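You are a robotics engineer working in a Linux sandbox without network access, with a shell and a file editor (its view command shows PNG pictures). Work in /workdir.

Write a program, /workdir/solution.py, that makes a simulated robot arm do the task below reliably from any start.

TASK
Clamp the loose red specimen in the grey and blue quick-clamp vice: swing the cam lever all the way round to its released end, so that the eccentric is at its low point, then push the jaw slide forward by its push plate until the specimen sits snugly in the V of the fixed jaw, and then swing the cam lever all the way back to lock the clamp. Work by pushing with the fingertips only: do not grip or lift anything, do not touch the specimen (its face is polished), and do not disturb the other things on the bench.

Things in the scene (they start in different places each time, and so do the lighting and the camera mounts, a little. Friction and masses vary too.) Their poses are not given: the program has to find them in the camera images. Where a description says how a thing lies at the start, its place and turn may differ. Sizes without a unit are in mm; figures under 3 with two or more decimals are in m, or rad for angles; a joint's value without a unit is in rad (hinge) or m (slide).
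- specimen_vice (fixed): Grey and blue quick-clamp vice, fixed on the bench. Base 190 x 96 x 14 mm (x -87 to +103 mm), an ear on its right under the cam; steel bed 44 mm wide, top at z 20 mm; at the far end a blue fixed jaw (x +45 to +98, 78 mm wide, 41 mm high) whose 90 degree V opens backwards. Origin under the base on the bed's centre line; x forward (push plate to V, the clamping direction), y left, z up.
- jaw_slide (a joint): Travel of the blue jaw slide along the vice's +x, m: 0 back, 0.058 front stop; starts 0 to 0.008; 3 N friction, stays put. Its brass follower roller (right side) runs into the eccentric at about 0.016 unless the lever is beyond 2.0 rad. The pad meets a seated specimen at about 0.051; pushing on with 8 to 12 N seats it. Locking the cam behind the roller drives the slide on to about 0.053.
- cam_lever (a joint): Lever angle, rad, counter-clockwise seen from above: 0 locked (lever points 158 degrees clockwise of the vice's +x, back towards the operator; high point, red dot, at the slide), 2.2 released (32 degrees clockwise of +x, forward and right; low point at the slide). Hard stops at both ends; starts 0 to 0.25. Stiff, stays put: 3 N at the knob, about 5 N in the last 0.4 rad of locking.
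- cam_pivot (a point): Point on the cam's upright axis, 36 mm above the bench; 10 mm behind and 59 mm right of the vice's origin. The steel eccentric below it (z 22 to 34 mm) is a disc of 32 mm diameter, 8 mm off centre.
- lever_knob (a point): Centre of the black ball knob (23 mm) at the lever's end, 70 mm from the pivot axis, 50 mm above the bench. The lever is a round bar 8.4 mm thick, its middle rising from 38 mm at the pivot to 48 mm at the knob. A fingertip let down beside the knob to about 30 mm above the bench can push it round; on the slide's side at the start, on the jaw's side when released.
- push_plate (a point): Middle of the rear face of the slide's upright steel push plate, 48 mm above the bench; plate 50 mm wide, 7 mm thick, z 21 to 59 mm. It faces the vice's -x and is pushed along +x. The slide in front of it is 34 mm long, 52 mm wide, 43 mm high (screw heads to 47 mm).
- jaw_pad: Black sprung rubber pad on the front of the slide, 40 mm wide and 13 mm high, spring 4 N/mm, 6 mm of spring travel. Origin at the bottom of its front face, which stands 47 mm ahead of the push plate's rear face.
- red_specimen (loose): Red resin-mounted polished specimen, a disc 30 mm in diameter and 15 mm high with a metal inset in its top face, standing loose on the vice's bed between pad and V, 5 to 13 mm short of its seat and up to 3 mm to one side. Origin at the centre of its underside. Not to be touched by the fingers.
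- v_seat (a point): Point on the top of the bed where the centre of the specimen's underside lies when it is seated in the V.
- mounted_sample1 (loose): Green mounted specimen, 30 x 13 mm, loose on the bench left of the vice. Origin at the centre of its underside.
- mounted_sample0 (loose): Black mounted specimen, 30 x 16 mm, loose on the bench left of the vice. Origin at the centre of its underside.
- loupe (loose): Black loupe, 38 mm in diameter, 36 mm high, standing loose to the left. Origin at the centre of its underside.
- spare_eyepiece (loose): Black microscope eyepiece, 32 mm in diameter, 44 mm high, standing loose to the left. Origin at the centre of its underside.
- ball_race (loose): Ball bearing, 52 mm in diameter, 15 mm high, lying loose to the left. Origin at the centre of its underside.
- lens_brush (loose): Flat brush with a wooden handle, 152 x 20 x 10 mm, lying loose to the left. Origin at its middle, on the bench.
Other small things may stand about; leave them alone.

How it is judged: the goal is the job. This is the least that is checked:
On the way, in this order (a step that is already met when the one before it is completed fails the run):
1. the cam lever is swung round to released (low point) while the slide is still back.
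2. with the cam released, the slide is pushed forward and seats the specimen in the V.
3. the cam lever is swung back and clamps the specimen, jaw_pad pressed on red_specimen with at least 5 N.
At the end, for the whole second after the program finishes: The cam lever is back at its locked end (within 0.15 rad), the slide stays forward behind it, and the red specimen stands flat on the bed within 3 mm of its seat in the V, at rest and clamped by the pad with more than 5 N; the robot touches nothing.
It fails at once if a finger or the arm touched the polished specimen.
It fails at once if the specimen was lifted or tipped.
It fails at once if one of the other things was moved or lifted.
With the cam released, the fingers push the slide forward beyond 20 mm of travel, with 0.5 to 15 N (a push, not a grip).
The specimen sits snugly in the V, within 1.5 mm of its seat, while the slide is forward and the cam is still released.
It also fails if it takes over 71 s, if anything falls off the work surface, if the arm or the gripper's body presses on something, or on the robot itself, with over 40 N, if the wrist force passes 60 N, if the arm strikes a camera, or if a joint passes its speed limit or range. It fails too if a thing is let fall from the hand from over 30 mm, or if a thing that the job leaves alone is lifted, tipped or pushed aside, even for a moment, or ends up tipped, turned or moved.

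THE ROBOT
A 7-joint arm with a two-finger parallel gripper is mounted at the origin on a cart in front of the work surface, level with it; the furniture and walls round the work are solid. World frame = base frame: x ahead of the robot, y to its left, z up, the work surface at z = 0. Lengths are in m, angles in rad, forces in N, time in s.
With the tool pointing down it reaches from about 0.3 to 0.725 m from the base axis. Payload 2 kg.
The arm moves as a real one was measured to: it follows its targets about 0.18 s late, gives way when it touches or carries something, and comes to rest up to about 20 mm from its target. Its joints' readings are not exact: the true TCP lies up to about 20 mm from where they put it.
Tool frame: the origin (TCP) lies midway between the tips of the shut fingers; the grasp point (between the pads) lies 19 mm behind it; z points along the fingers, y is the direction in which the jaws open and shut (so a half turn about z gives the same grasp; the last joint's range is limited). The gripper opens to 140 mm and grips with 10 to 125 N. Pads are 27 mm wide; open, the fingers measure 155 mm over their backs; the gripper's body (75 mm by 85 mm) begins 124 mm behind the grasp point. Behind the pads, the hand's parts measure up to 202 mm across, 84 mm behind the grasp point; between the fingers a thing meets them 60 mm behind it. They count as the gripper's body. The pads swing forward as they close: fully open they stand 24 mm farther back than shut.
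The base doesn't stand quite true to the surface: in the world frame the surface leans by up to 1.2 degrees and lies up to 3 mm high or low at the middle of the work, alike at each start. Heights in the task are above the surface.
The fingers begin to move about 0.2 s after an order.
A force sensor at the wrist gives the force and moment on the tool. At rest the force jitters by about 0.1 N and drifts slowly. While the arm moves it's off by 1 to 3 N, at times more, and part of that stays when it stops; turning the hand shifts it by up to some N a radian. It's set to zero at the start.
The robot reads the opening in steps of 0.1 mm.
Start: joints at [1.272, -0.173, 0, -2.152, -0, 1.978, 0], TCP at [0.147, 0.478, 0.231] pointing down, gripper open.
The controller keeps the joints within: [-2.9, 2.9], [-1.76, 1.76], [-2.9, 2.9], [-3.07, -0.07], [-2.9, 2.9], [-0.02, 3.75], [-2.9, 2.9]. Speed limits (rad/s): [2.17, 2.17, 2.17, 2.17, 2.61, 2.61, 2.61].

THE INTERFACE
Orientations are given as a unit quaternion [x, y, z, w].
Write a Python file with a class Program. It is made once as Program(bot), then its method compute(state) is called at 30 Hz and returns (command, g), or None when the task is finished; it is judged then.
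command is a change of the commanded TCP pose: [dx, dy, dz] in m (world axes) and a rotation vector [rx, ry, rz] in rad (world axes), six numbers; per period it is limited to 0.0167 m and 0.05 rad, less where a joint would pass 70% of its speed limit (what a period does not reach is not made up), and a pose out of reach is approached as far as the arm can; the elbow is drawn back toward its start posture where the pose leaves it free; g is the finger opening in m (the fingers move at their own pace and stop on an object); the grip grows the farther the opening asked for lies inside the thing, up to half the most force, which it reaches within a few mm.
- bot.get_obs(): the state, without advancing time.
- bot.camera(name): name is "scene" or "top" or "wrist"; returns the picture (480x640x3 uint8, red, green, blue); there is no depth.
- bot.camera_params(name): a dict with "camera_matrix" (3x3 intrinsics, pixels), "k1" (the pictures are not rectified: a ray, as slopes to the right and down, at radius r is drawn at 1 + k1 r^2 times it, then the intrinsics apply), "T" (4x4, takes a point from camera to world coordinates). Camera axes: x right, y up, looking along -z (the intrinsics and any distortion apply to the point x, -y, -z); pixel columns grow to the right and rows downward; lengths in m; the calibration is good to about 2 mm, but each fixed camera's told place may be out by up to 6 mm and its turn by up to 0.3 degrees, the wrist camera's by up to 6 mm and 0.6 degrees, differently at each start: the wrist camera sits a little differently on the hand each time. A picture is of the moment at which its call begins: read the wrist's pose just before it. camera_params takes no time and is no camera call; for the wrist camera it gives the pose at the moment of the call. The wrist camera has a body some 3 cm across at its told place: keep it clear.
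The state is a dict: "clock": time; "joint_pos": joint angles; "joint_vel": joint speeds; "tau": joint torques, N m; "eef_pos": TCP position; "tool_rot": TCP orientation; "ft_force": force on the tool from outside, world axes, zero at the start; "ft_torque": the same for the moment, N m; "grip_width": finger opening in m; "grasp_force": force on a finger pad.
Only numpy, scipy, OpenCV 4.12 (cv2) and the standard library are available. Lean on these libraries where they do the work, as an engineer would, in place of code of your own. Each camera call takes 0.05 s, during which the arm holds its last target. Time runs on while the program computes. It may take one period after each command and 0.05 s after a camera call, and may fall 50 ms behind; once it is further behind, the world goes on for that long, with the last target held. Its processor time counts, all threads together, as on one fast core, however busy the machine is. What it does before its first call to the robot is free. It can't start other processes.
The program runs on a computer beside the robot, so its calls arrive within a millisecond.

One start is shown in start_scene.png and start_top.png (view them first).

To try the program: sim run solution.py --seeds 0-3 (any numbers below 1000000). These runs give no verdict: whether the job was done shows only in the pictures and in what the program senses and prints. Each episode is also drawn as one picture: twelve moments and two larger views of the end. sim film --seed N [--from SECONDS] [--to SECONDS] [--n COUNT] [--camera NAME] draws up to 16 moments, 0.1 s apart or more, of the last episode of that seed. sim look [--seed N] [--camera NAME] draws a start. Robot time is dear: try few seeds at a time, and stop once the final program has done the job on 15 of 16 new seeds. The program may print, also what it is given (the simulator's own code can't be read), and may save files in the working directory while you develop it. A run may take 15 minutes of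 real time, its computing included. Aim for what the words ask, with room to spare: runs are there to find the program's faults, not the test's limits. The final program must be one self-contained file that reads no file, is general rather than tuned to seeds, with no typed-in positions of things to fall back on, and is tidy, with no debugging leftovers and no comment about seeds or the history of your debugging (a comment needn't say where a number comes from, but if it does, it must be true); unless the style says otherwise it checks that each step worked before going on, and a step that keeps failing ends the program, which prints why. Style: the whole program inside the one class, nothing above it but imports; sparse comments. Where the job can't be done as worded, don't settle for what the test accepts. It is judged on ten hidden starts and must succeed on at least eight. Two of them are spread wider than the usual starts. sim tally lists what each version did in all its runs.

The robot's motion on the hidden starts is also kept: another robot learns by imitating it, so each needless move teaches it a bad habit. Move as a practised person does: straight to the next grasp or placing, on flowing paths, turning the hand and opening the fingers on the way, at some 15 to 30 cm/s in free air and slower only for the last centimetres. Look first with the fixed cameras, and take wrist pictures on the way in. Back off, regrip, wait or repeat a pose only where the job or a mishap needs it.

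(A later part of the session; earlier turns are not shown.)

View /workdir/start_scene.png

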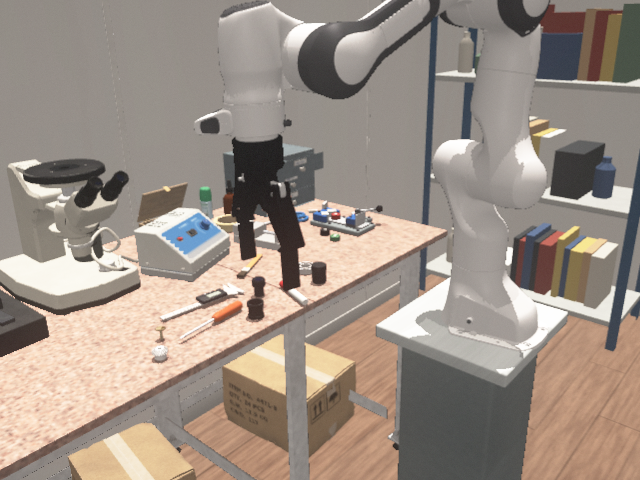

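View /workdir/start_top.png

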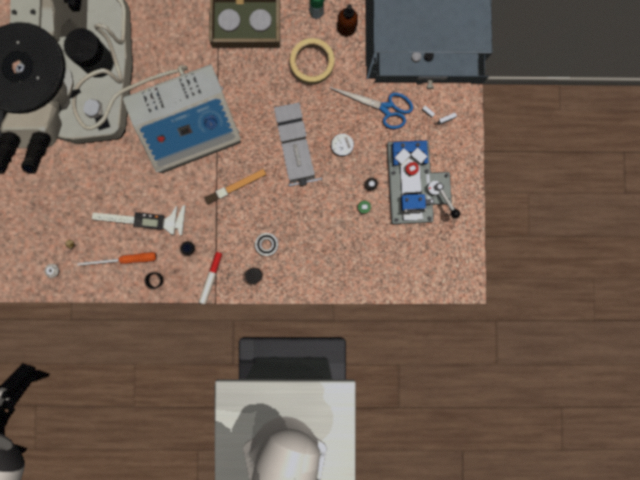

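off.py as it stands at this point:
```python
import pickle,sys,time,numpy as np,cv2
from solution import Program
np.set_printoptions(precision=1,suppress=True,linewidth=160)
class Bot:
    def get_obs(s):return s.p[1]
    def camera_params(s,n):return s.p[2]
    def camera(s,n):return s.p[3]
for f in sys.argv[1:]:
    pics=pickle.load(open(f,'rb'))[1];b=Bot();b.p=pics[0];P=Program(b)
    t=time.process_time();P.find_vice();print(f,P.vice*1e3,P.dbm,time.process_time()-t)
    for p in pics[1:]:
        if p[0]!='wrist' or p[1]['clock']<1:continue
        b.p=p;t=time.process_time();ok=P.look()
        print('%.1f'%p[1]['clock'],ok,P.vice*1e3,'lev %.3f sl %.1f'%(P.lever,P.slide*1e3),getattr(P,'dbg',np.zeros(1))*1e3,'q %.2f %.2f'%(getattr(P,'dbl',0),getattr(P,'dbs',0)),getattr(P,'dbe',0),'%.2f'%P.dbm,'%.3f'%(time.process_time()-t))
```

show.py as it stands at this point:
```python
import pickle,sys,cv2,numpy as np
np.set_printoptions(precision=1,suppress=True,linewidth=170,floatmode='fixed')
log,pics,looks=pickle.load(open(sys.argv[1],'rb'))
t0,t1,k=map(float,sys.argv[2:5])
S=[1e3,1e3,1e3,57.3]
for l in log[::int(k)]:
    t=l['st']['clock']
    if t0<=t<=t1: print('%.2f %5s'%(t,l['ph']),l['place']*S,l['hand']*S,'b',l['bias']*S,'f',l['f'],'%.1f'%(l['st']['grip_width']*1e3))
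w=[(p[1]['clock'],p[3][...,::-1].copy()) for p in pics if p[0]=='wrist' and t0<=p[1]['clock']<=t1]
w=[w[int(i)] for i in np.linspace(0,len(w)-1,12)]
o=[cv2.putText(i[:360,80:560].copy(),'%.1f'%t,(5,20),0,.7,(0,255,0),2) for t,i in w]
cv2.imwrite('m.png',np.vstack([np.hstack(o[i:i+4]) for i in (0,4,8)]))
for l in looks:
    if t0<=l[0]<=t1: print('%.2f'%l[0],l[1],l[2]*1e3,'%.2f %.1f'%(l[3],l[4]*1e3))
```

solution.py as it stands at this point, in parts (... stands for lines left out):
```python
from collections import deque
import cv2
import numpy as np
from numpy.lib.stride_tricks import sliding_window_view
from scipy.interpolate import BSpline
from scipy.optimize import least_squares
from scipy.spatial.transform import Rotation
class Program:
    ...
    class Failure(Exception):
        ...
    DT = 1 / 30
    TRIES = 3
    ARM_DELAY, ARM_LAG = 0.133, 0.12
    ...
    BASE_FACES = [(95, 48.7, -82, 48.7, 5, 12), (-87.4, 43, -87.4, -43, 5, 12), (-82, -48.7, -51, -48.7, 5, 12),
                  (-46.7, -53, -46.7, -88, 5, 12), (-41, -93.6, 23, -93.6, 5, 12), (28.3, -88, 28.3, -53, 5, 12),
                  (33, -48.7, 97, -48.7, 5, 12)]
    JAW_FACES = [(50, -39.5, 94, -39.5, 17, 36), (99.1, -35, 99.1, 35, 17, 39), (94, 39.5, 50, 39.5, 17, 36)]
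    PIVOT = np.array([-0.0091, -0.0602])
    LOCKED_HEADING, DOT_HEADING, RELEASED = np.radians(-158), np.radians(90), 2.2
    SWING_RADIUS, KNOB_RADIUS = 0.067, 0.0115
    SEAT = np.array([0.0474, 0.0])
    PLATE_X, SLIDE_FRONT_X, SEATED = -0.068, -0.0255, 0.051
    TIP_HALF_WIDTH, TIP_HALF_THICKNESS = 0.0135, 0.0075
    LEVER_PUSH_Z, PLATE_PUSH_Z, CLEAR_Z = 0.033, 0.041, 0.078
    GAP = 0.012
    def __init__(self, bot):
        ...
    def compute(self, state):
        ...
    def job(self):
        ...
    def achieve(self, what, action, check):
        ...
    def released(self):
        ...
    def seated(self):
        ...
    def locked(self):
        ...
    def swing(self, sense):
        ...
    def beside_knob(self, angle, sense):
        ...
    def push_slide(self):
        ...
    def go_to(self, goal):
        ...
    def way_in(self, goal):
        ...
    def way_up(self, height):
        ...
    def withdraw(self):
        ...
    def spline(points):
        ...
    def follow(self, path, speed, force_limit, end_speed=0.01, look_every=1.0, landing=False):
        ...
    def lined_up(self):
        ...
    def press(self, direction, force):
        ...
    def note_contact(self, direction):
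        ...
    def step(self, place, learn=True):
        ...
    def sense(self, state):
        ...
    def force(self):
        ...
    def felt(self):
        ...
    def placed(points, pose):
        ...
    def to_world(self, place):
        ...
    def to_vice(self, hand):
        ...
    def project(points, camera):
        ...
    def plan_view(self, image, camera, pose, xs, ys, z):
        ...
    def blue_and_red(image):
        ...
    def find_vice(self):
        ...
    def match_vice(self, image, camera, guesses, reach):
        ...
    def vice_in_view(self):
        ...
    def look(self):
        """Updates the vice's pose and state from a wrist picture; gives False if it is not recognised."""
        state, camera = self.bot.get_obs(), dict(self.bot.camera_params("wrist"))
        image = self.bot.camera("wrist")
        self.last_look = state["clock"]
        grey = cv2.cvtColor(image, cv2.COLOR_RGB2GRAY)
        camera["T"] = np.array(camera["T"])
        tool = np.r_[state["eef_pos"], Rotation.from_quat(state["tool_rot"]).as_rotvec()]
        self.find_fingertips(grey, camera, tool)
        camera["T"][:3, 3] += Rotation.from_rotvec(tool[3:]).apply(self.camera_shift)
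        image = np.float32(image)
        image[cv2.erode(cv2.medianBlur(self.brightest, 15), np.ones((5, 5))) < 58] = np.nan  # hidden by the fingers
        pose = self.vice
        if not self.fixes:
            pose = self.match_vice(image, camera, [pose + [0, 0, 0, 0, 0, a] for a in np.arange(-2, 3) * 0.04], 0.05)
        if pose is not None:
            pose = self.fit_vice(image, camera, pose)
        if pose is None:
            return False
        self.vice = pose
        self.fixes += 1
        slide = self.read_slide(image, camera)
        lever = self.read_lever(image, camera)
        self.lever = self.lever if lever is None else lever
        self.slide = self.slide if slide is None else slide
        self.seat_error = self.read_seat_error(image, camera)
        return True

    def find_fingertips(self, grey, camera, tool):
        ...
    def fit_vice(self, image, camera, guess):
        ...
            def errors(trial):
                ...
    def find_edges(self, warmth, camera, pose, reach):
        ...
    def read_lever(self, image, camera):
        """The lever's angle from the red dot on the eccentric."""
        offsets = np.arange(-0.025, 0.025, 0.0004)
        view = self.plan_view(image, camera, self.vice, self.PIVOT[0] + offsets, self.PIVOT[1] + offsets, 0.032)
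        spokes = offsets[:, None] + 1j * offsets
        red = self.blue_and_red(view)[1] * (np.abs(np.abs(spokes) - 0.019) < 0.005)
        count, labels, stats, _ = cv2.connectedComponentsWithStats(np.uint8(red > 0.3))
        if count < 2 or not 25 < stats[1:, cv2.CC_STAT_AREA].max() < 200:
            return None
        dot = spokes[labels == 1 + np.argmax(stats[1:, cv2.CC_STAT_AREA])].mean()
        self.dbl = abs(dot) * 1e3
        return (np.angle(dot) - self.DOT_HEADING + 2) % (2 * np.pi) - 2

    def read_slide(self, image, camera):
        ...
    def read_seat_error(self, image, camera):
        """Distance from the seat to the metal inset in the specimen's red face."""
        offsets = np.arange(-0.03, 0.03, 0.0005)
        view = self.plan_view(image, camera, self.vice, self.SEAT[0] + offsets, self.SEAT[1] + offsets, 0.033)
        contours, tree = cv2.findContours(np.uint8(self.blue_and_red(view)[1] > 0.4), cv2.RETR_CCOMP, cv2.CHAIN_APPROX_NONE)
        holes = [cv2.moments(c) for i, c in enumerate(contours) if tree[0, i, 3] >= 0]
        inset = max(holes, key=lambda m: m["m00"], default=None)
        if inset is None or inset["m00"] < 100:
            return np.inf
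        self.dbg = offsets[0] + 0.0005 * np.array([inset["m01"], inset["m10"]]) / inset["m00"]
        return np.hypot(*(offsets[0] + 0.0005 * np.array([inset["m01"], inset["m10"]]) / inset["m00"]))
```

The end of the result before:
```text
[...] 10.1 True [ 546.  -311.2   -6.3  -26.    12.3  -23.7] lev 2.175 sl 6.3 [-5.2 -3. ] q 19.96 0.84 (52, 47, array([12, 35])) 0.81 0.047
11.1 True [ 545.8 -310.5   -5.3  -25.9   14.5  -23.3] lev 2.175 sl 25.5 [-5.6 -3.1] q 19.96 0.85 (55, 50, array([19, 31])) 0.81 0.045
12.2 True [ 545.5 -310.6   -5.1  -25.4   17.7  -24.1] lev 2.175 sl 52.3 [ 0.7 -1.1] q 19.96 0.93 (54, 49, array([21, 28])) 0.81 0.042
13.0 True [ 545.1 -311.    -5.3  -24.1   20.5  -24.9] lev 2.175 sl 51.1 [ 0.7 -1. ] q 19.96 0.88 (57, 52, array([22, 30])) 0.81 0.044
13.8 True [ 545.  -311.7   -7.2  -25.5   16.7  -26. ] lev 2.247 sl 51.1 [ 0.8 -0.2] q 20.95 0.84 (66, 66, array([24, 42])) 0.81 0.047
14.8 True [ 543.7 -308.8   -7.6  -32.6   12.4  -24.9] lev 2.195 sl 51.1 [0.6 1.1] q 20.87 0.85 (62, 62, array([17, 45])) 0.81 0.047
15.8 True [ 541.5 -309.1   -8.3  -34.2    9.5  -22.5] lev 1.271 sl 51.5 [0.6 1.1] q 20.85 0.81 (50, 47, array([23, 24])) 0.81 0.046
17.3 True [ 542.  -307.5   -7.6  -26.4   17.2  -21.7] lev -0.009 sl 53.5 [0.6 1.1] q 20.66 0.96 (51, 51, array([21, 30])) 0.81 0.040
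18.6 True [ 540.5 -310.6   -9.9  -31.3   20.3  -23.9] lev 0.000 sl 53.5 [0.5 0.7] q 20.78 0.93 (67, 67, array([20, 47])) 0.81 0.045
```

```bash
cd /workdir; python3 - <<'E'
s=open('solution.py').read()
def rep(a,b):
    global s
    assert s.count(a)==1,(a,s.count(a)); s=s.replace(a,b)
s=s.replace(", 5, 12)",", 3, 11)").replace("17, 36)","15, 35)").replace("17, 39)","15, 38)")
rep("offsets, 0.032)","offsets, 0.034)");rep("offsets, 0.033)","offsets, 0.035)");rep("ys, 0.042","ys, 0.043")
rep("""        image[cv2.erode(cv2.medianBlur(self.brightest, 15), np.ones((5, 5))) < 58] = np.nan  # hidden by the fingers
""","""        fingers = cv2.erode(cv2.dilate(self.brightest, np.ones((11, 11))), np.ones((15, 15))) < 60
        image[fingers] = np.nan
""")
open('solution.py','w').write(s)
E
python3 off.py d/r_11956.pk d/r_36807.pk | cut -c1-150; python3 off.py d/r_*.pk | grep False;  cat solution.py wrap.txt > dev.py; sim run dev.py --seeds 3,5,6,7
```

```text
d/r_11956.pk [ 538.1 -164.     0.     0.     0.  -261.8] 0.9093908071517944 0.13362939399999996
3.0 True [ 552.2 -184.5   -2.8  -16.4   -0.7 -263.3] lev 0.036 sl 1.5 [-12.5  -1.1] q 19.78 0.93 (66, 65, array([22, 43])) 0.54 0.054
3.3 True [ 550.8 -183.6   -2.4  -14.5   -1.6 -261.7] lev 0.040 sl 1.9 [-12.9  -1. ] q 19.97 0.92 (84, 83, array([31, 52])) 0.54 0.038
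4.0 True [ 547.7 -179.4   -3.5  -14.9    2.8 -258.2] lev 0.050 sl 2.7 [-13.   -0.5] q 20.50 0.92 (66, 66, array([20, 46])) 0.54 0.036
5.1 True [ 547.9 -177.6   -2.7  -16.3    4.  -255.1] lev 0.216 sl 1.9 [-13.   -0.5] q 20.50 0.95 (52, 52, array([22, 30])) 0.54 0.033
6.1 True [ 547.5 -176.8   -4.   -18.5    5.6 -256. ] lev 1.616 sl 1.5 [-12.9  -0.4] q 20.39 0.96 (50, 50, array([21, 29])) 0.54 0.034
7.1 True [ 547.4 -176.    -4.2  -24.5    4.8 -257.4] lev 2.204 sl 1.5 [-13.   -0.5] q 20.44 0.96 (60, 59, array([18, 41])) 0.54 0.037
7.9 True [ 547.2 -177.    -4.7  -28.3    6.8 -258.1] lev 2.205 sl 1.5 [-13.   -0.6] q 20.39 0.96 (62, 61, array([19, 42])) 0.54 0.035
8.7 True [ 548.6 -179.5   -2.6  -23.4    3.6 -258.6] lev 2.205 sl 1.9 [-12.8  -1. ] q 20.39 0.92 (67, 67, array([22, 45])) 0.54 0.033
9.7 True [ 549.2 -178.    -1.2  -20.1    1.7 -256.9] lev 2.205 sl 1.9 [-12.3  -1.1] q 20.39 0.97 (42, 41, array([ 5, 36])) 0.54 0.031
11.5 True [ 548.5 -178.4   -1.3  -19.3    2.4 -256.7] lev 2.205 sl 51.9 [-0.2 -0.3] q 20.39 0.95 (54, 54, array([21, 33])) 0.54 0.033
12.2 True [ 548.2 -178.4   -1.5  -18.2    4.1 -257. ] lev 2.205 sl 50.7 [-0.2 -0.3] q 20.39 0.96 (55, 55, array([21, 34])) 0.54 0.031
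13.0 True [ 548.1 -178.9   -3.5  -19.2    1.1 -258.7] lev 2.208 sl 51.1 [ 0. -0.] q 20.53 0.95 (69, 69, array([25, 44])) 0.54 0.034
14.0 True [ 546.8 -176.8   -4.   -24.5    0.6 -258.8] lev 2.198 sl 51.1 [-0.2  0.2] q 20.60 0.95 (61, 61, array([16, 45])) 0.54 0.034
15.1 True [ 546.6 -176.7   -3.8  -24.2   -0.1 -256.7] lev 1.273 sl 51.5 [-0.2  0.2] q 20.48 0.93 (48, 48, array([21, 27])) 0.54 0.030
16.3 True [ 547.5 -176.4   -3.2  -21.8    7.1 -254.7] lev -0.002 sl 53.1 [-0.2  0.2] q 20.39 0.98 (51, 51, array([21, 30])) 0.54 0.032
16.4 True [ 547.5 -176.4   -3.2  -21.1   10.2 -254.8] lev 0.002 sl 53.1 [-0.2  0.2] q 20.43 0.95 (51, 51, array([21, 30])) 0.54 0.034
16.5 True [ 547.5 -176.4   -3.3  -21.1   11.5 -254.7] lev 0.002 sl 53.1 [-0.2  0.2] q 20.42 0.94 (51, 51, array([21, 30])) 0.54 0.033
17.3 True [ 547.4 -177.4   -4.1  -21.9   12.5 -255.2] lev 0.010 sl 53.1 [-0.2  0.2] q 20.45 0.95 (55, 55, array([21, 34])) 0.54 0.033
18.0 True [ 547.3 -179.2   -4.6  -24.6    9.9 -257.4] lev 0.011 sl 52.7 [-0.3  0.1] q 20.47 0.94 (66, 66, array([25, 41])) 0.54 0.034
18.8 True [ 546.9 -177.9   -4.6  -24.4    5.9 -258.9] lev 0.005 sl 52.7 [-0.2  0.2] q 20.48 0.95 (55, 55, array([26, 29])) 0.54 0.033
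19.8 True [ 546.8 -177.2   -3.8  -22.9    4.9 -255.4] lev 0.007 sl 53.1 [-0.2  0.2] q 20.55 0.98 (52, 52, array([21, 31])) 0.54 0.037
21.1 True [ 547.3 -176.5   -3.4  -21.5    9.8 -255. ] lev 0.001 sl 53.1 [-0.2  0.2] q 20.45 0.97 (54, 54, array([21, 33])) 0.54 0.037
21.2 True [ 547.4 -176.5   -3.5  -21.5   12.1 -254.8] lev 0.003 sl 52.7 [-0.2  0.2] q 20.44 0.94 (54, 54, array([21, 33])) 0.54 0.036
22.5 True [ 547.  -179.6   -5.7  -23.6   13.9 -257.2] lev 0.006 sl 53.1 [0.  0.2] q 20.44 0.96 (67, 67, array([20, 47])) 0.54 0.037
d/r_36807.pk [ 482.2 -229.4    0.     0.     0.    52.4] 0.9288657307624817 0.12508157599999992
3.0 True [ 488.1 -240.9    2.6  -14.4   16.7   40.2] lev 0.155 sl 3.1 [-8.2  0.8] q 20.27 0.86 (65, 65, array([19, 46])) 0.81 0.049
3.2 True [ 487.2 -240.6    1.5  -12.7   16.7   40.8] lev 0.156 sl 3.1 [-8.3  0.9] q 20.28 0.88 (84, 84, array([32, 52])) 0.81 0.038
3.4 True [ 486.3 -240.2    0.9  -10.5   14.9   40.9] lev 0.149 sl 3.1 [-8.4  1.1] q 20.57 0.92 (90, 90, array([32, 58])) 0.81 0.040
3.7 True [ 485.3 -239.4   -0.   -11.4   18.3   43.1] lev 0.149 sl 3.1 [-8.3  1.2] q 20.64 0.93 (82, 81, array([25, 56])) 0.81 0.039
3.9 True [ 484.9 -238.5   -0.5  -13.2   20.3   44.9] lev 0.155 sl 3.5 [-8.1  1.3] q 20.66 0.92 (75, 75, array([21, 54])) 0.81 0.039
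4.1 True [ 484.9 -237.6    0.   -14.3   20.7   46. ] lev 0.152 sl 3.9 [-8.3  1.3] q 20.70 0.90 (72, 72, array([21, 51])) 0.81 0.038
4.3 True [ 485.3 -236.7    0.8  -14.2   19.7   47.4] lev 0.155 sl 4.3 [-8.2  1.4] q 20.65 0.90 (64, 64, array([21, 43])) 0.81 0.035
4.5 True [ 485.6 -236.1    1.2  -13.6   20.    48.3] lev 0.155 sl 4.3 [-8.2  1.4] q 20.66 0.90 (60, 60, array([21, 39])) 0.81 0.035
4.7 True [ 485.7 -235.7    1.4  -14.2   19.7   48.8] lev 0.155 sl 4.3 [-8.2  1.4] q 20.66 0.89 (57, 57, array([21, 36])) 0.81 0.034
5.0 True [ 485.7 -235.6    1.6  -14.1   19.6   49. ] lev 0.155 sl 4.3 [-8.2  1.4] q 20.66 0.88 (56, 56, array([21, 35])) 0.81 0.034
5.2 True [ 485.7 -235.4    1.3  -15.2   20.6   49.3] lev 0.153 sl 3.9 [-8.2  1.4] q 20.60 0.92 (53, 53, array([21, 32])) 0.81 0.034
5.4 True [ 485.4 -235.3    1.   -16.5   20.7   49.2] lev 0.246 sl 3.1 [-8.2  1.4] q 20.64 0.94 (53, 53, array([22, 31])) 0.81 0.034
5.6 True [ 485.1 -235.1    0.6  -16.8   21.6   48.8] lev 0.500 sl 3.1 [-8.2  1.4] q 20.63 0.95 (52, 52, array([22, 30])) 0.81 0.032
5.8 True [ 484.7 -234.9    0.2  -17.6   21.    48.8] lev 0.746 sl 3.1 [-8.2  1.4] q 20.51 0.94 (52, 52, array([22, 30])) 0.81 0.035
6.8 True [ 483.2 -234.5   -0.2  -27.4   16.5   47.8] lev 1.935 sl 3.1 [-8.1  1.4] q 20.41 0.94 (55, 55, array([18, 37])) 0.81 0.034
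7.6 True [ 483.2 -234.4   -0.   -32.1   13.2   47.2] lev 2.202 sl 3.1 [-8.   1.3] q 20.45 0.94 (62, 62, array([19, 43])) 0.81 0.035
8.3 True [ 482.8 -235.7   -0.9  -34.8   14.1   45.7] lev 2.201 sl 3.1 [-8.1  1.3] q 20.44 0.94 (64, 64, array([19, 45])) 0.81 0.037
9.1 True [ 485.  -237.7    1.2  -28.4   14.    46.3] lev 2.201 sl 3.5 [-7.9  0.9] q 20.44 0.91 (71, 70, array([22, 48])) 0.81 0.038
10.1 True [ 486.7 -235.8    2.3  -26.2   12.7   47.4] lev 2.201 sl 3.5 [-7.1  0.7] q 20.44 0.95 (43, 42, array([ 4, 38])) 0.81 0.037
11.8 True [ 486.4 -236.     3.   -24.9   13.9   47.8] lev 2.201 sl 51.9 [-0.2 -0.3] q 20.44 0.94 (56, 56, array([22, 34])) 0.81 0.035
11.9 True [ 486.5 -236.     3.   -24.4   14.7   47.8] lev 2.201 sl 51.9 [-0.2 -0.3] q 20.44 0.94 (56, 56, array([22, 34])) 0.81 0.030
12.0 True [ 486.5 -236.     3.   -24.1   15.2   47.6] lev 2.201 sl 51.9 [-0.2 -0.3] q 20.44 0.94 (56, 56, array([22, 34])) 0.81 0.034
12.8 True [ 485.9 -236.1    2.8  -24.8   17.8   47.1] lev 2.201 sl 50.7 [-0.2 -0.3] q 20.44 0.94 (59, 58, array([22, 36])) 0.81 0.036
13.6 True [ 486.7 -237.     2.   -25.5   17.3   46.6] lev 2.201 sl 51.1 [ 0.6 -0.4] q 20.44 0.92 (49, 48, array([ 8, 40])) 0.81 0.033
14.6 True [ 486.4 -235.6    2.5  -26.5   15.6   47.6] lev 2.201 sl 51.1 [ 0.4 -0.4] q 20.44 0.92 (54, 52, array([12, 40])) 0.81 0.033
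16.2 True [ 486.5 -235.8    3.1  -24.7   15.9   47.3] lev 2.201 sl 51.9 [-0.2 -0.4] q 20.44 0.94 (56, 56, array([22, 34])) 0.81 0.036
16.2 True [ 486.5 -235.9    3.1  -23.8   16.5   47.2] lev 2.201 sl 51.9 [-0.3 -0.3] q 20.44 0.93 (56, 56, array([22, 34])) 0.81 0.032
16.3 True [ 486.5 -235.9    3.1  -23.9   16.3   47.2] lev 2.201 sl 52.3 [-0.2 -0.3] q 20.44 0.93 (56, 56, array([22, 34])) 0.81 0.034
17.1 True [ 486.  -236.1    2.9  -23.8   18.    47. ] lev 2.201 sl 50.7 [-0.3 -0.3] q 20.44 0.94 (58, 58, array([22, 36])) 0.81 0.034
17.9 True [ 486.2 -236.5    3.   -26.3   20.7   45.9] lev 2.201 sl 50.7 [-0.1 -0.4] q 20.44 0.92 (57, 57, array([20, 37])) 0.81 0.032
19.3 True [ 486.6 -236.     3.2  -25.1   19.6   47.1] lev 2.201 sl 51.5 [-0.4 -0.4] q 20.44 0.93 (56, 56, array([22, 34])) 0.81 0.033
19.4 True [ 486.6 -236.     3.2  -24.3   18.5   47.1] lev 2.201 sl 51.9 [-0.4 -0.4] q 20.44 0.94 (56, 56, array([22, 34])) 0.81 0.034
19.4 True [ 486.6 -236.     3.2  -23.8   17.9   47.1] lev 2.201 sl 51.9 [-0.3 -0.4] q 20.44 0.95 (56, 56, array([22, 34])) 0.81 0.029
20.8 True [ 485.6 -238.1    1.9  -22.3   18.2   44.5] lev 2.201 sl 51.1 [-0.2 -0.3] q 20.44 0.90 (66, 66, array([22, 44])) 0.81 0.032
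seed 3: ran (18.86 s, 0.07 s of it while the program computed)
  peaks (forces smoothed over 0.04 s; joint_speed as a share of its limit): {'wrist_N': 10.41, 'joint_speed': 0.54}
  printed:
    press 6.4-7.0 [-2.8 -4.8  1.4] [  39.4 -112.4   31.8]
        release the cam lever 2.20 slide 3.1 [-8.   1.3] 8.1
    press 10.4-11.3 [-9.5 -1.1  3.2] [-22.4  -0.   42.5]
        seat the specimen lever 2.20 slide 51.9 [-0.3 -0.4] 0.5
    press 15.6-16.2 [ 1.1 -8.9 -1.2] [ -69.5 -105.6   32.3]
        lock the cam lever 0.01 slide 53.1 [-0.4  0.3] inf
    Done: the specimen is seated and the cam is locked.
    d/r_36807.pk vice [ 484.9 -234.3    0.9  -21.5   19.1   49. ] shift [-2.7 -1.7  0.6] looks 15 bad 0
seed 5: ran (18.94 s, 0.09 s of it while the program computed)
  peaks (forces smoothed over 0.04 s; joint_speed as a share of its limit): {'wrist_N': 10.93, 'joint_speed': 0.6}
  printed:
    press 6.5-7.1 [-4.3 -3.4  1.5] [  38.8 -111.8   30.8]
        release the cam lever 2.20 slide 1.5 [-12.9  -0.5] 12.9
    press 10.5-11.5 [-9.4  2.2  2.9] [-23.3  -0.6  41.9]
        seat the specimen lever 2.21 slide 51.9 [-0.2 -0.3] 0.4
    press 15.8-16.3 [-1.1 -8.8 -0.4] [ -68.6 -104.    33. ]
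        lock the cam lever -0.00 slide 53.1 [-0.1  0.3] inf
    Done: the specimen is seated and the cam is locked.
    d/r_11956.pk vice [ 547.5 -176.4   -3.2  -21.8    7.  -254.9] shift [ 2.7 -0.  -0.6] looks 15 bad 0
seed 6: ran (18.98 s, 0.1 s of it while the program computed)
  peaks (forces smoothed over 0.04 s; joint_speed as a share of its limit): {'wrist_N': 10.29, 'joint_speed': 0.57}
  printed:
    press 6.6-7.2 [-3.6 -4.1  2. ] [  39.2 -112.2   33.3]
        release the cam lever 2.20 slide 5.1 [-5.2  1.1] 5.4
    press 10.5-11.5 [-9.5  1.3  3.2] [-22.5  -1.1  42.5]
        seat the specimen lever 2.20 slide 51.9 [-0.1 -0.4] 0.4
    press 15.8-16.4 [-1.3 -8.9 -0.9] [ -69.4 -105.7   33.1]
        lock the cam lever -0.00 slide 53.1 [-0.1  0.3] inf
    Done: the specimen is seated and the cam is locked.
    d/r_19753.pk vice [ 503.1 -261.     2.3  -23.5   13.9 -199.7] shift [-3.8  0.6  0.9] looks 15 bad 0
seed 7: ran (19.28 s, 0.1 s of it while the program computed)
  peaks (forces smoothed over 0.04 s; joint_speed as a share of its limit): {'wrist_N': 10.78, 'joint_speed': 0.6}
  printed:
    press 6.5-7.2 [-4.3 -3.6  1.6] [  38.1 -112.4   32.8]
        release the cam lever 2.20 slide -0.5 [-11.    2.5] 11.3
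    press 10.6-11.7 [-9.5  1.8  2.8] [-23.4  -1.7  41.6]
        seat the specimen lever 2.20 slide 52.3 [-0.3 -0.4] 0.5
    press 16.1-16.6 [-0.9 -8.7  0.2] [ -67.8 -103.2   33.5]
        lock the cam lever -0.01 slide 53.1 [-0.2  0.2] inf
    Done: the specimen is seated and the cam is locked.
    d/r_36056.pk vice [ 535.4 -182.4   -0.8  -24.8    6.9 -277.4] shift [-3.2 -3.3  0.7] looks 15 bad 0
seed 3 drawn, picture: /workdir/pics/film_14_3.png
seed 5 drawn, picture: /workdir/pics/film_14_5.png
seed 6 drawn, picture: /workdir/pics/film_14_6.png
seed 7 drawn, picture: /workdir/pics/film_14_7.png
4 run
```

```bash
cd /workdir; cat > mar.py <<'E'
import pickle,sys,numpy as np,cv2,itertools
np.set_printoptions(precision=1,suppress=True,linewidth=170)
im=np.full((900,1500,3),255,np.uint8)
f1=lambda x,y:(int(150-y*4),int(450-x*4))
cv2.rectangle(im,f1(-87,48),f1(103,-48),(150,)*3);cv2.rectangle(im,f1(45,39),f1(98,-39),(255,0,0));cv2.circle(im,f1(-9,-60),280,(150,)*3);cv2.circle(im,f1(47,0),60,(0,0,255))
for f in sys.argv[1:]:
    log=pickle.load(open(f,'rb'))[0];out=[]
    segs=[(k,list(g)) for k,g in itertools.groupby(log,lambda l:l['ph'])]
    n=0
    for k,g in segs:
        H=np.array([l['hand'] for l in g]);F=np.array([l['f'] for l in g]);h=H[:,:3]*1e3
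        if k in('go','out'): out.append('%s F%.1f'%(k,np.linalg.norm(F[17:],axis=1).max()))
        if k=='push':
            n+=1
            if n!=2:
                d=h[:,:2]-[-9.1,-60.2];r=(d*np.c_[np.cos(H[:,3]),np.sin(H[:,3])]).sum(1)
                i=np.argmax(h[:,2]<62)
                out.append('r %.0f..%.0f z %.0f..%.0f F%.1f'%(r.min(),r.max(),h[10:,2].min(),h[10:,2].max(),np.linalg.norm(F,axis=1).max()))
            else: out.append('y %.0f..%.0f z %.0f..%.0f'%(h[:,1].min(),h[:,1].max(),h[10:,2].min(),h[10:,2].max()))
        if k=='press': out.append('P%.1f'%np.linalg.norm(F,axis=1).max())
    q=np.array([l['st']['joint_pos'] for l in log]);print(f,' | '.join(out),'q7 %.2f q4 %.2f'%(q[:,6].max(),q[:,3].min()))
    h=np.array([l['hand'][:3] for l in log])*1e3;t=np.array([l['st']['clock'] for l in log])
    for a,b in zip(h,h[1:]): cv2.line(im,f1(*a[:2]),f1(*b[:2]),(0,0,200) if a[2]<63 else (0,180,0))
    e=np.array([l['st']['eef_pos'] for l in log]);v=np.linalg.norm(np.diff(e,axis=0),axis=1)/np.diff(t)
    cv2.polylines(im,[np.int32(np.c_[750+t[1:]*38,400-v*1000])],False,(0,0,0))
    cv2.polylines(im,[np.int32(np.c_[750+t*38,880-h[:,2]*1.8])],False,(200,0,0))
cv2.imwrite('m.png',im)
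E
python3 mar.py d/r_36807.pk d/r_11956.pk d/r_19753.pk d/r_36056.pk; python3 show.py d/r_36056.pk 11.5 14.4 2 | cut -c1-130; python3 mar.py d/r_36807.pk d/r_11956.pk d/r_19753.pk d/r_36056.pk >/dev/null
```

View /workdir/m.png

```text
d/r_36807.pk go F2.3 | r 65..70 z 32..39 F5.9 | P5.3 | go F2.1 | y -0..3 z 40..43 | P10.0 | go F2.0 | r 58..73 z 31..36 F5.1 | P9.0 | out F1.2 q7 2.27 q4 -2.66
d/r_11956.pk go F2.0 | r 66..68 z 32..39 F5.8 | P5.4 | go F2.2 | y -5..1 z 40..43 | P9.8 | go F1.8 | r 57..74 z 31..36 F6.9 | P8.6 | out F2.2 q7 2.71 q4 -2.63
d/r_19753.pk go F2.1 | r 65..70 z 33..39 F6.3 | P5.5 | go F2.1 | y -3..2 z 40..43 | P9.9 | go F1.9 | r 57..74 z 31..36 F6.4 | P8.9 | out F1.8 q7 2.50 q4 -2.66
d/r_36056.pk go F2.4 | r 66..70 z 33..39 F6.6 | P5.7 | go F2.2 | y -5..0 z 40..43 | P10.0 | go F1.8 | r 59..74 z 31..36 F6.6 | P8.4 | out F2.0 q7 2.73 q4 -2.63
11.53 press [ -0.5  -2.2  46.6 -90.0] [-23.5  -1.7  41.5 -90.1] b [-10.1   0.2  -0.2   0.8] f [-8.9  1.5  3.0] -0.0
11.60 press [  0.3  -2.3  47.0 -90.0] [-23.4  -1.7  41.6 -90.1] b [-10.1   0.2  -0.2   0.8] f [-9.2  1.5  2.9] -0.0
11.67 press [  1.0  -2.5  47.4 -90.0] [-23.4  -1.7  41.6 -90.1] b [-10.1   0.2  -0.2   0.8] f [-9.3  1.6  2.9] -0.0
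11.73    go [ 10.2  -2.5  47.5 -90.0] [-23.3  -1.5  41.6 -90.1] b [-0.7 -2.5 -0.2  0.8] f [-9.5  1.8  2.8] -0.0
11.85    go [  6.4  -2.5  47.1 -90.0] [-23.2  -1.2  41.7 -90.1] b [-0.7 -2.5 -0.2  0.8] f [-9.8  1.9  2.6] -0.0
11.92    go [ -0.6  -2.4  46.4 -90.0] [-23.1  -1.0  41.7 -90.1] b [-0.7 -2.5 -0.2  0.8] f [-9.8  2.2  2.9] -0.0
11.98    go [-10.7  -2.2  45.8 -90.0] [-23.1  -0.9  41.7 -90.1] b [-0.7 -2.5 -0.2  0.8] f [-9.5  2.3  3.1] -0.0
12.05    go [-22.6  -2.0  46.0 -90.0] [-23.2  -0.8  41.6 -90.1] b [-0.7 -2.5 -0.2  0.8] f [-9.1  2.4  3.8] -0.0
12.12    go [-31.9  -1.9  47.8 -90.0] [-23.7  -0.7  41.5 -90.1] b [-0.7 -2.5 -0.2  0.8] f [-6.3  1.8  4.6] -0.0
12.18    go [-37.4  -1.8  51.5 -90.0] [-24.4  -0.6  41.4 -90.1] b [-0.7 -2.5 -0.2  0.8] f [-2.4  0.9  2.8] -0.0
12.25    go [-38.4  -1.7  56.3 -90.0] [-25.4  -0.5  41.3 -90.1] b [-4.3 -1.1 -1.6  0.8] f [0.1 0.3 1.3] -0.0
12.32    go [-38.4  -1.7  63.6 -90.0] [-27.7  -0.5  41.4 -90.1] b [-5.1 -0.7 -2.8  0.8] f [ 0.8 -0.1 -0.3] -0.0
12.38    go [-38.4  -1.7  73.6 -90.0] [-30.9  -0.7  43.1 -90.1] b [-4.7 -0.7 -3.9  0.8] f [-0.5  0.1 -1.0] 0.0
12.45    go [-38.4  -1.7  81.8 -90.0] [-30.7  -1.0  47.6 -90.1] b [-3.7 -1.0 -4.8  0.7] f [-0.9  0.1 -1.0] 0.0
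12.52    go [-37.2  -2.5  87.2 -89.2] [-27.8  -1.6  54.5 -90.1] b [-2.0 -1.5 -5.2  0.7] f [-0.6 -0.3 -0.8] -0.0
12.63    go [-32.9  -5.4  91.3 -86.2] [-25.9  -2.4  69.8 -90.1] b [ 0.4 -2.4 -5.7  0.7] f [ 0.5 -0.2 -0.8] -0.0
12.70    go [-25.5 -10.3  94.4 -81.1] [-25.9  -2.6  78.0 -90.1] b [ 2.4 -3.1 -5.6  0.7] f [-0.0  0.5  0.2] -0.0
12.77    go [-17.7 -15.5  96.1 -75.7] [-26.4  -2.9  84.8 -89.3] b [ 3.8 -3.6 -4.9  0.6] f [-0.3  0.2  0.6] -0.0
12.83    go [-10.0 -20.6  97.1 -70.4] [-26.5  -4.0  90.0 -86.7] b [ 4.7 -3.7 -4.1  0.8] f [-0.2  0.6  0.6] 0.0
12.90    go [ -2.3 -25.7  97.7 -65.0] [-25.3  -6.5  93.8 -82.7] b [ 4.9 -3.5 -3.5  1.1] f [-0.9  1.3  0.6] 0.0
12.97    go [  5.4 -30.9  98.0 -59.7] [-22.5 -10.3  96.7 -78.2] b [ 4.6 -3.1 -2.9  1.4] f [-0.9  1.1  0.6] 0.0
13.03    go [ 13.1 -36.0  98.0 -54.3] [-18.6 -15.2  99.4 -73.3] b [ 3.9 -2.8 -2.2  1.7] f [-0.0  0.6  0.0] 0.0
13.10    go [ 20.8 -41.1  97.8 -49.0] [-13.4 -20.7 101.4 -68.4] b [ 3.0 -2.5 -1.3  2.0] f [-0.1 -0.4  0.5] 0.0
13.17    go [ 28.5 -46.3  97.4 -43.6] [ -6.8 -26.4 102.6 -63.5] b [ 2.2 -2.5 -0.3  2.2] f [-0.4 -0.3  0.5] 0.0
13.23    go [ 36.3 -51.4  96.6 -38.3] [  0.7 -32.2 102.9 -58.5] b [ 1.4 -2.6  0.5  2.3] f [-0.4 -0.1 -0.3] 0.0
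13.30    go [ 44.0 -56.5  95.3 -32.9] [  9.0 -37.7 102.5 -53.5] b [ 0.7 -2.8  1.1  2.4] f [ 0.4 -0.2 -0.5] 0.0
13.42    go [ 51.6 -61.6  92.9 -27.6] [ 23.8 -46.7  99.9 -44.9] b [-0.0 -3.0  1.3  2.3] f [ 0.5 -1.3 -0.3] -0.0
13.48    go [ 57.9 -65.8  88.8 -23.3] [ 31.1 -50.8  97.6 -41.3] b [-0.5 -3.2  1.1  2.0] f [ 1.0 -1.0 -0.3] 0.0
13.55    go [ 60.2 -67.3  83.6 -21.7] [ 37.9 -53.9  95.0 -37.0] b [-0.6 -3.4  0.5  1.9] f [ 0.2 -1.0 -0.9] 0.0
13.62    go [ 60.2 -67.3  77.0 -21.7] [ 44.7 -56.7  92.2 -32.4] b [-0.5 -3.4 -0.2  1.9] f [ 0.6 -0.6 -1.0] 0.0
13.68    go [ 60.2 -67.3  67.6 -21.7] [ 51.0 -59.4  88.7 -28.9] b [-0.4 -3.0 -0.8  1.7] f [ 0.4 -0.9 -0.5] 0.0
13.75    go [ 60.2 -67.3  59.8 -21.7] [ 54.6 -61.6  83.8 -26.9] b [-0.3 -2.6 -1.5  1.4] f [ 1.0 -1.3 -0.1] -0.0
13.82    go [ 60.2 -67.3  53.2 -21.7] [ 55.1 -62.9  77.5 -25.8] b [-0.7 -2.2 -2.3  1.0] f [ 1.3 -1.1  0.6] 0.0
13.88    go [ 60.2 -67.3  46.5 -21.7] [ 53.5 -63.2  70.2 -25.1] b [-1.6 -1.5 -3.1  0.6] f [ 0.6 -0.5 -0.1] 0.0
13.95    go [ 60.2 -67.3  39.8 -21.7] [ 51.8 -63.0  62.9 -24.6] b [-2.9 -0.5 -3.9  0.3] f [ 0.1 -0.3 -0.9] 0.0
14.02    go [ 60.2 -67.3  34.7 -21.7] [ 51.3 -62.8  56.2 -24.1] b [-4.2  0.6 -4.6  0.0] f [ 0.1 -0.1 -0.9] 0.0
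14.08    go [ 60.2 -67.3  33.0 -21.7] [ 52.0 -62.9  50.1 -23.7] b [-5.2  1.6 -5.1 -0.2] f [ 0.0 -0.4 -0.5] -0.0
14.20  push [ 59.9 -69.6  33.0 -23.6] [ 54.1 -63.2  41.0 -23.1] b [-6.1  2.7 -5.1 -0.4] f [-0.1  0.1  0.6] 0.0
14.27  push [ 59.0 -75.0  33.0 -28.1] [ 55.4 -63.6  37.5 -22.9] b [-6.7  3.6 -5.2 -0.5] f [-0.3  0.1  0.3] 0.0
14.33  push [ 57.3 -81.1  33.0 -33.3] [ 56.6 -64.3  35.6 -22.9] b [-7.2  4.3 -5.2 -0.7] f [ 0.1  0.3 -0.1] -0.0
14.40  push [ 55.2 -87.0  33.0 -38.5] [ 57.6 -67.0  35.1 -24.0] b [-7.4  4.6 -5.2 -0.8] f [ 1.0  1.2 -0.1] -0.0
11.73 True [ 537.2 -184.4    1.6  -27.8    1.7 -279.6] 2.20 52.3
12.52 True [ 536.8 -184.3    1.4  -28.1    4.8 -280.0] 2.20 50.7
13.30 True [ 536.0 -185.3   -0.7  -24.7    1.1 -281.6] 2.21 51.1
14.08 True [ 534.0 -183.5   -1.4  -26.4   -3.2 -281.1] 2.20 51.1
```

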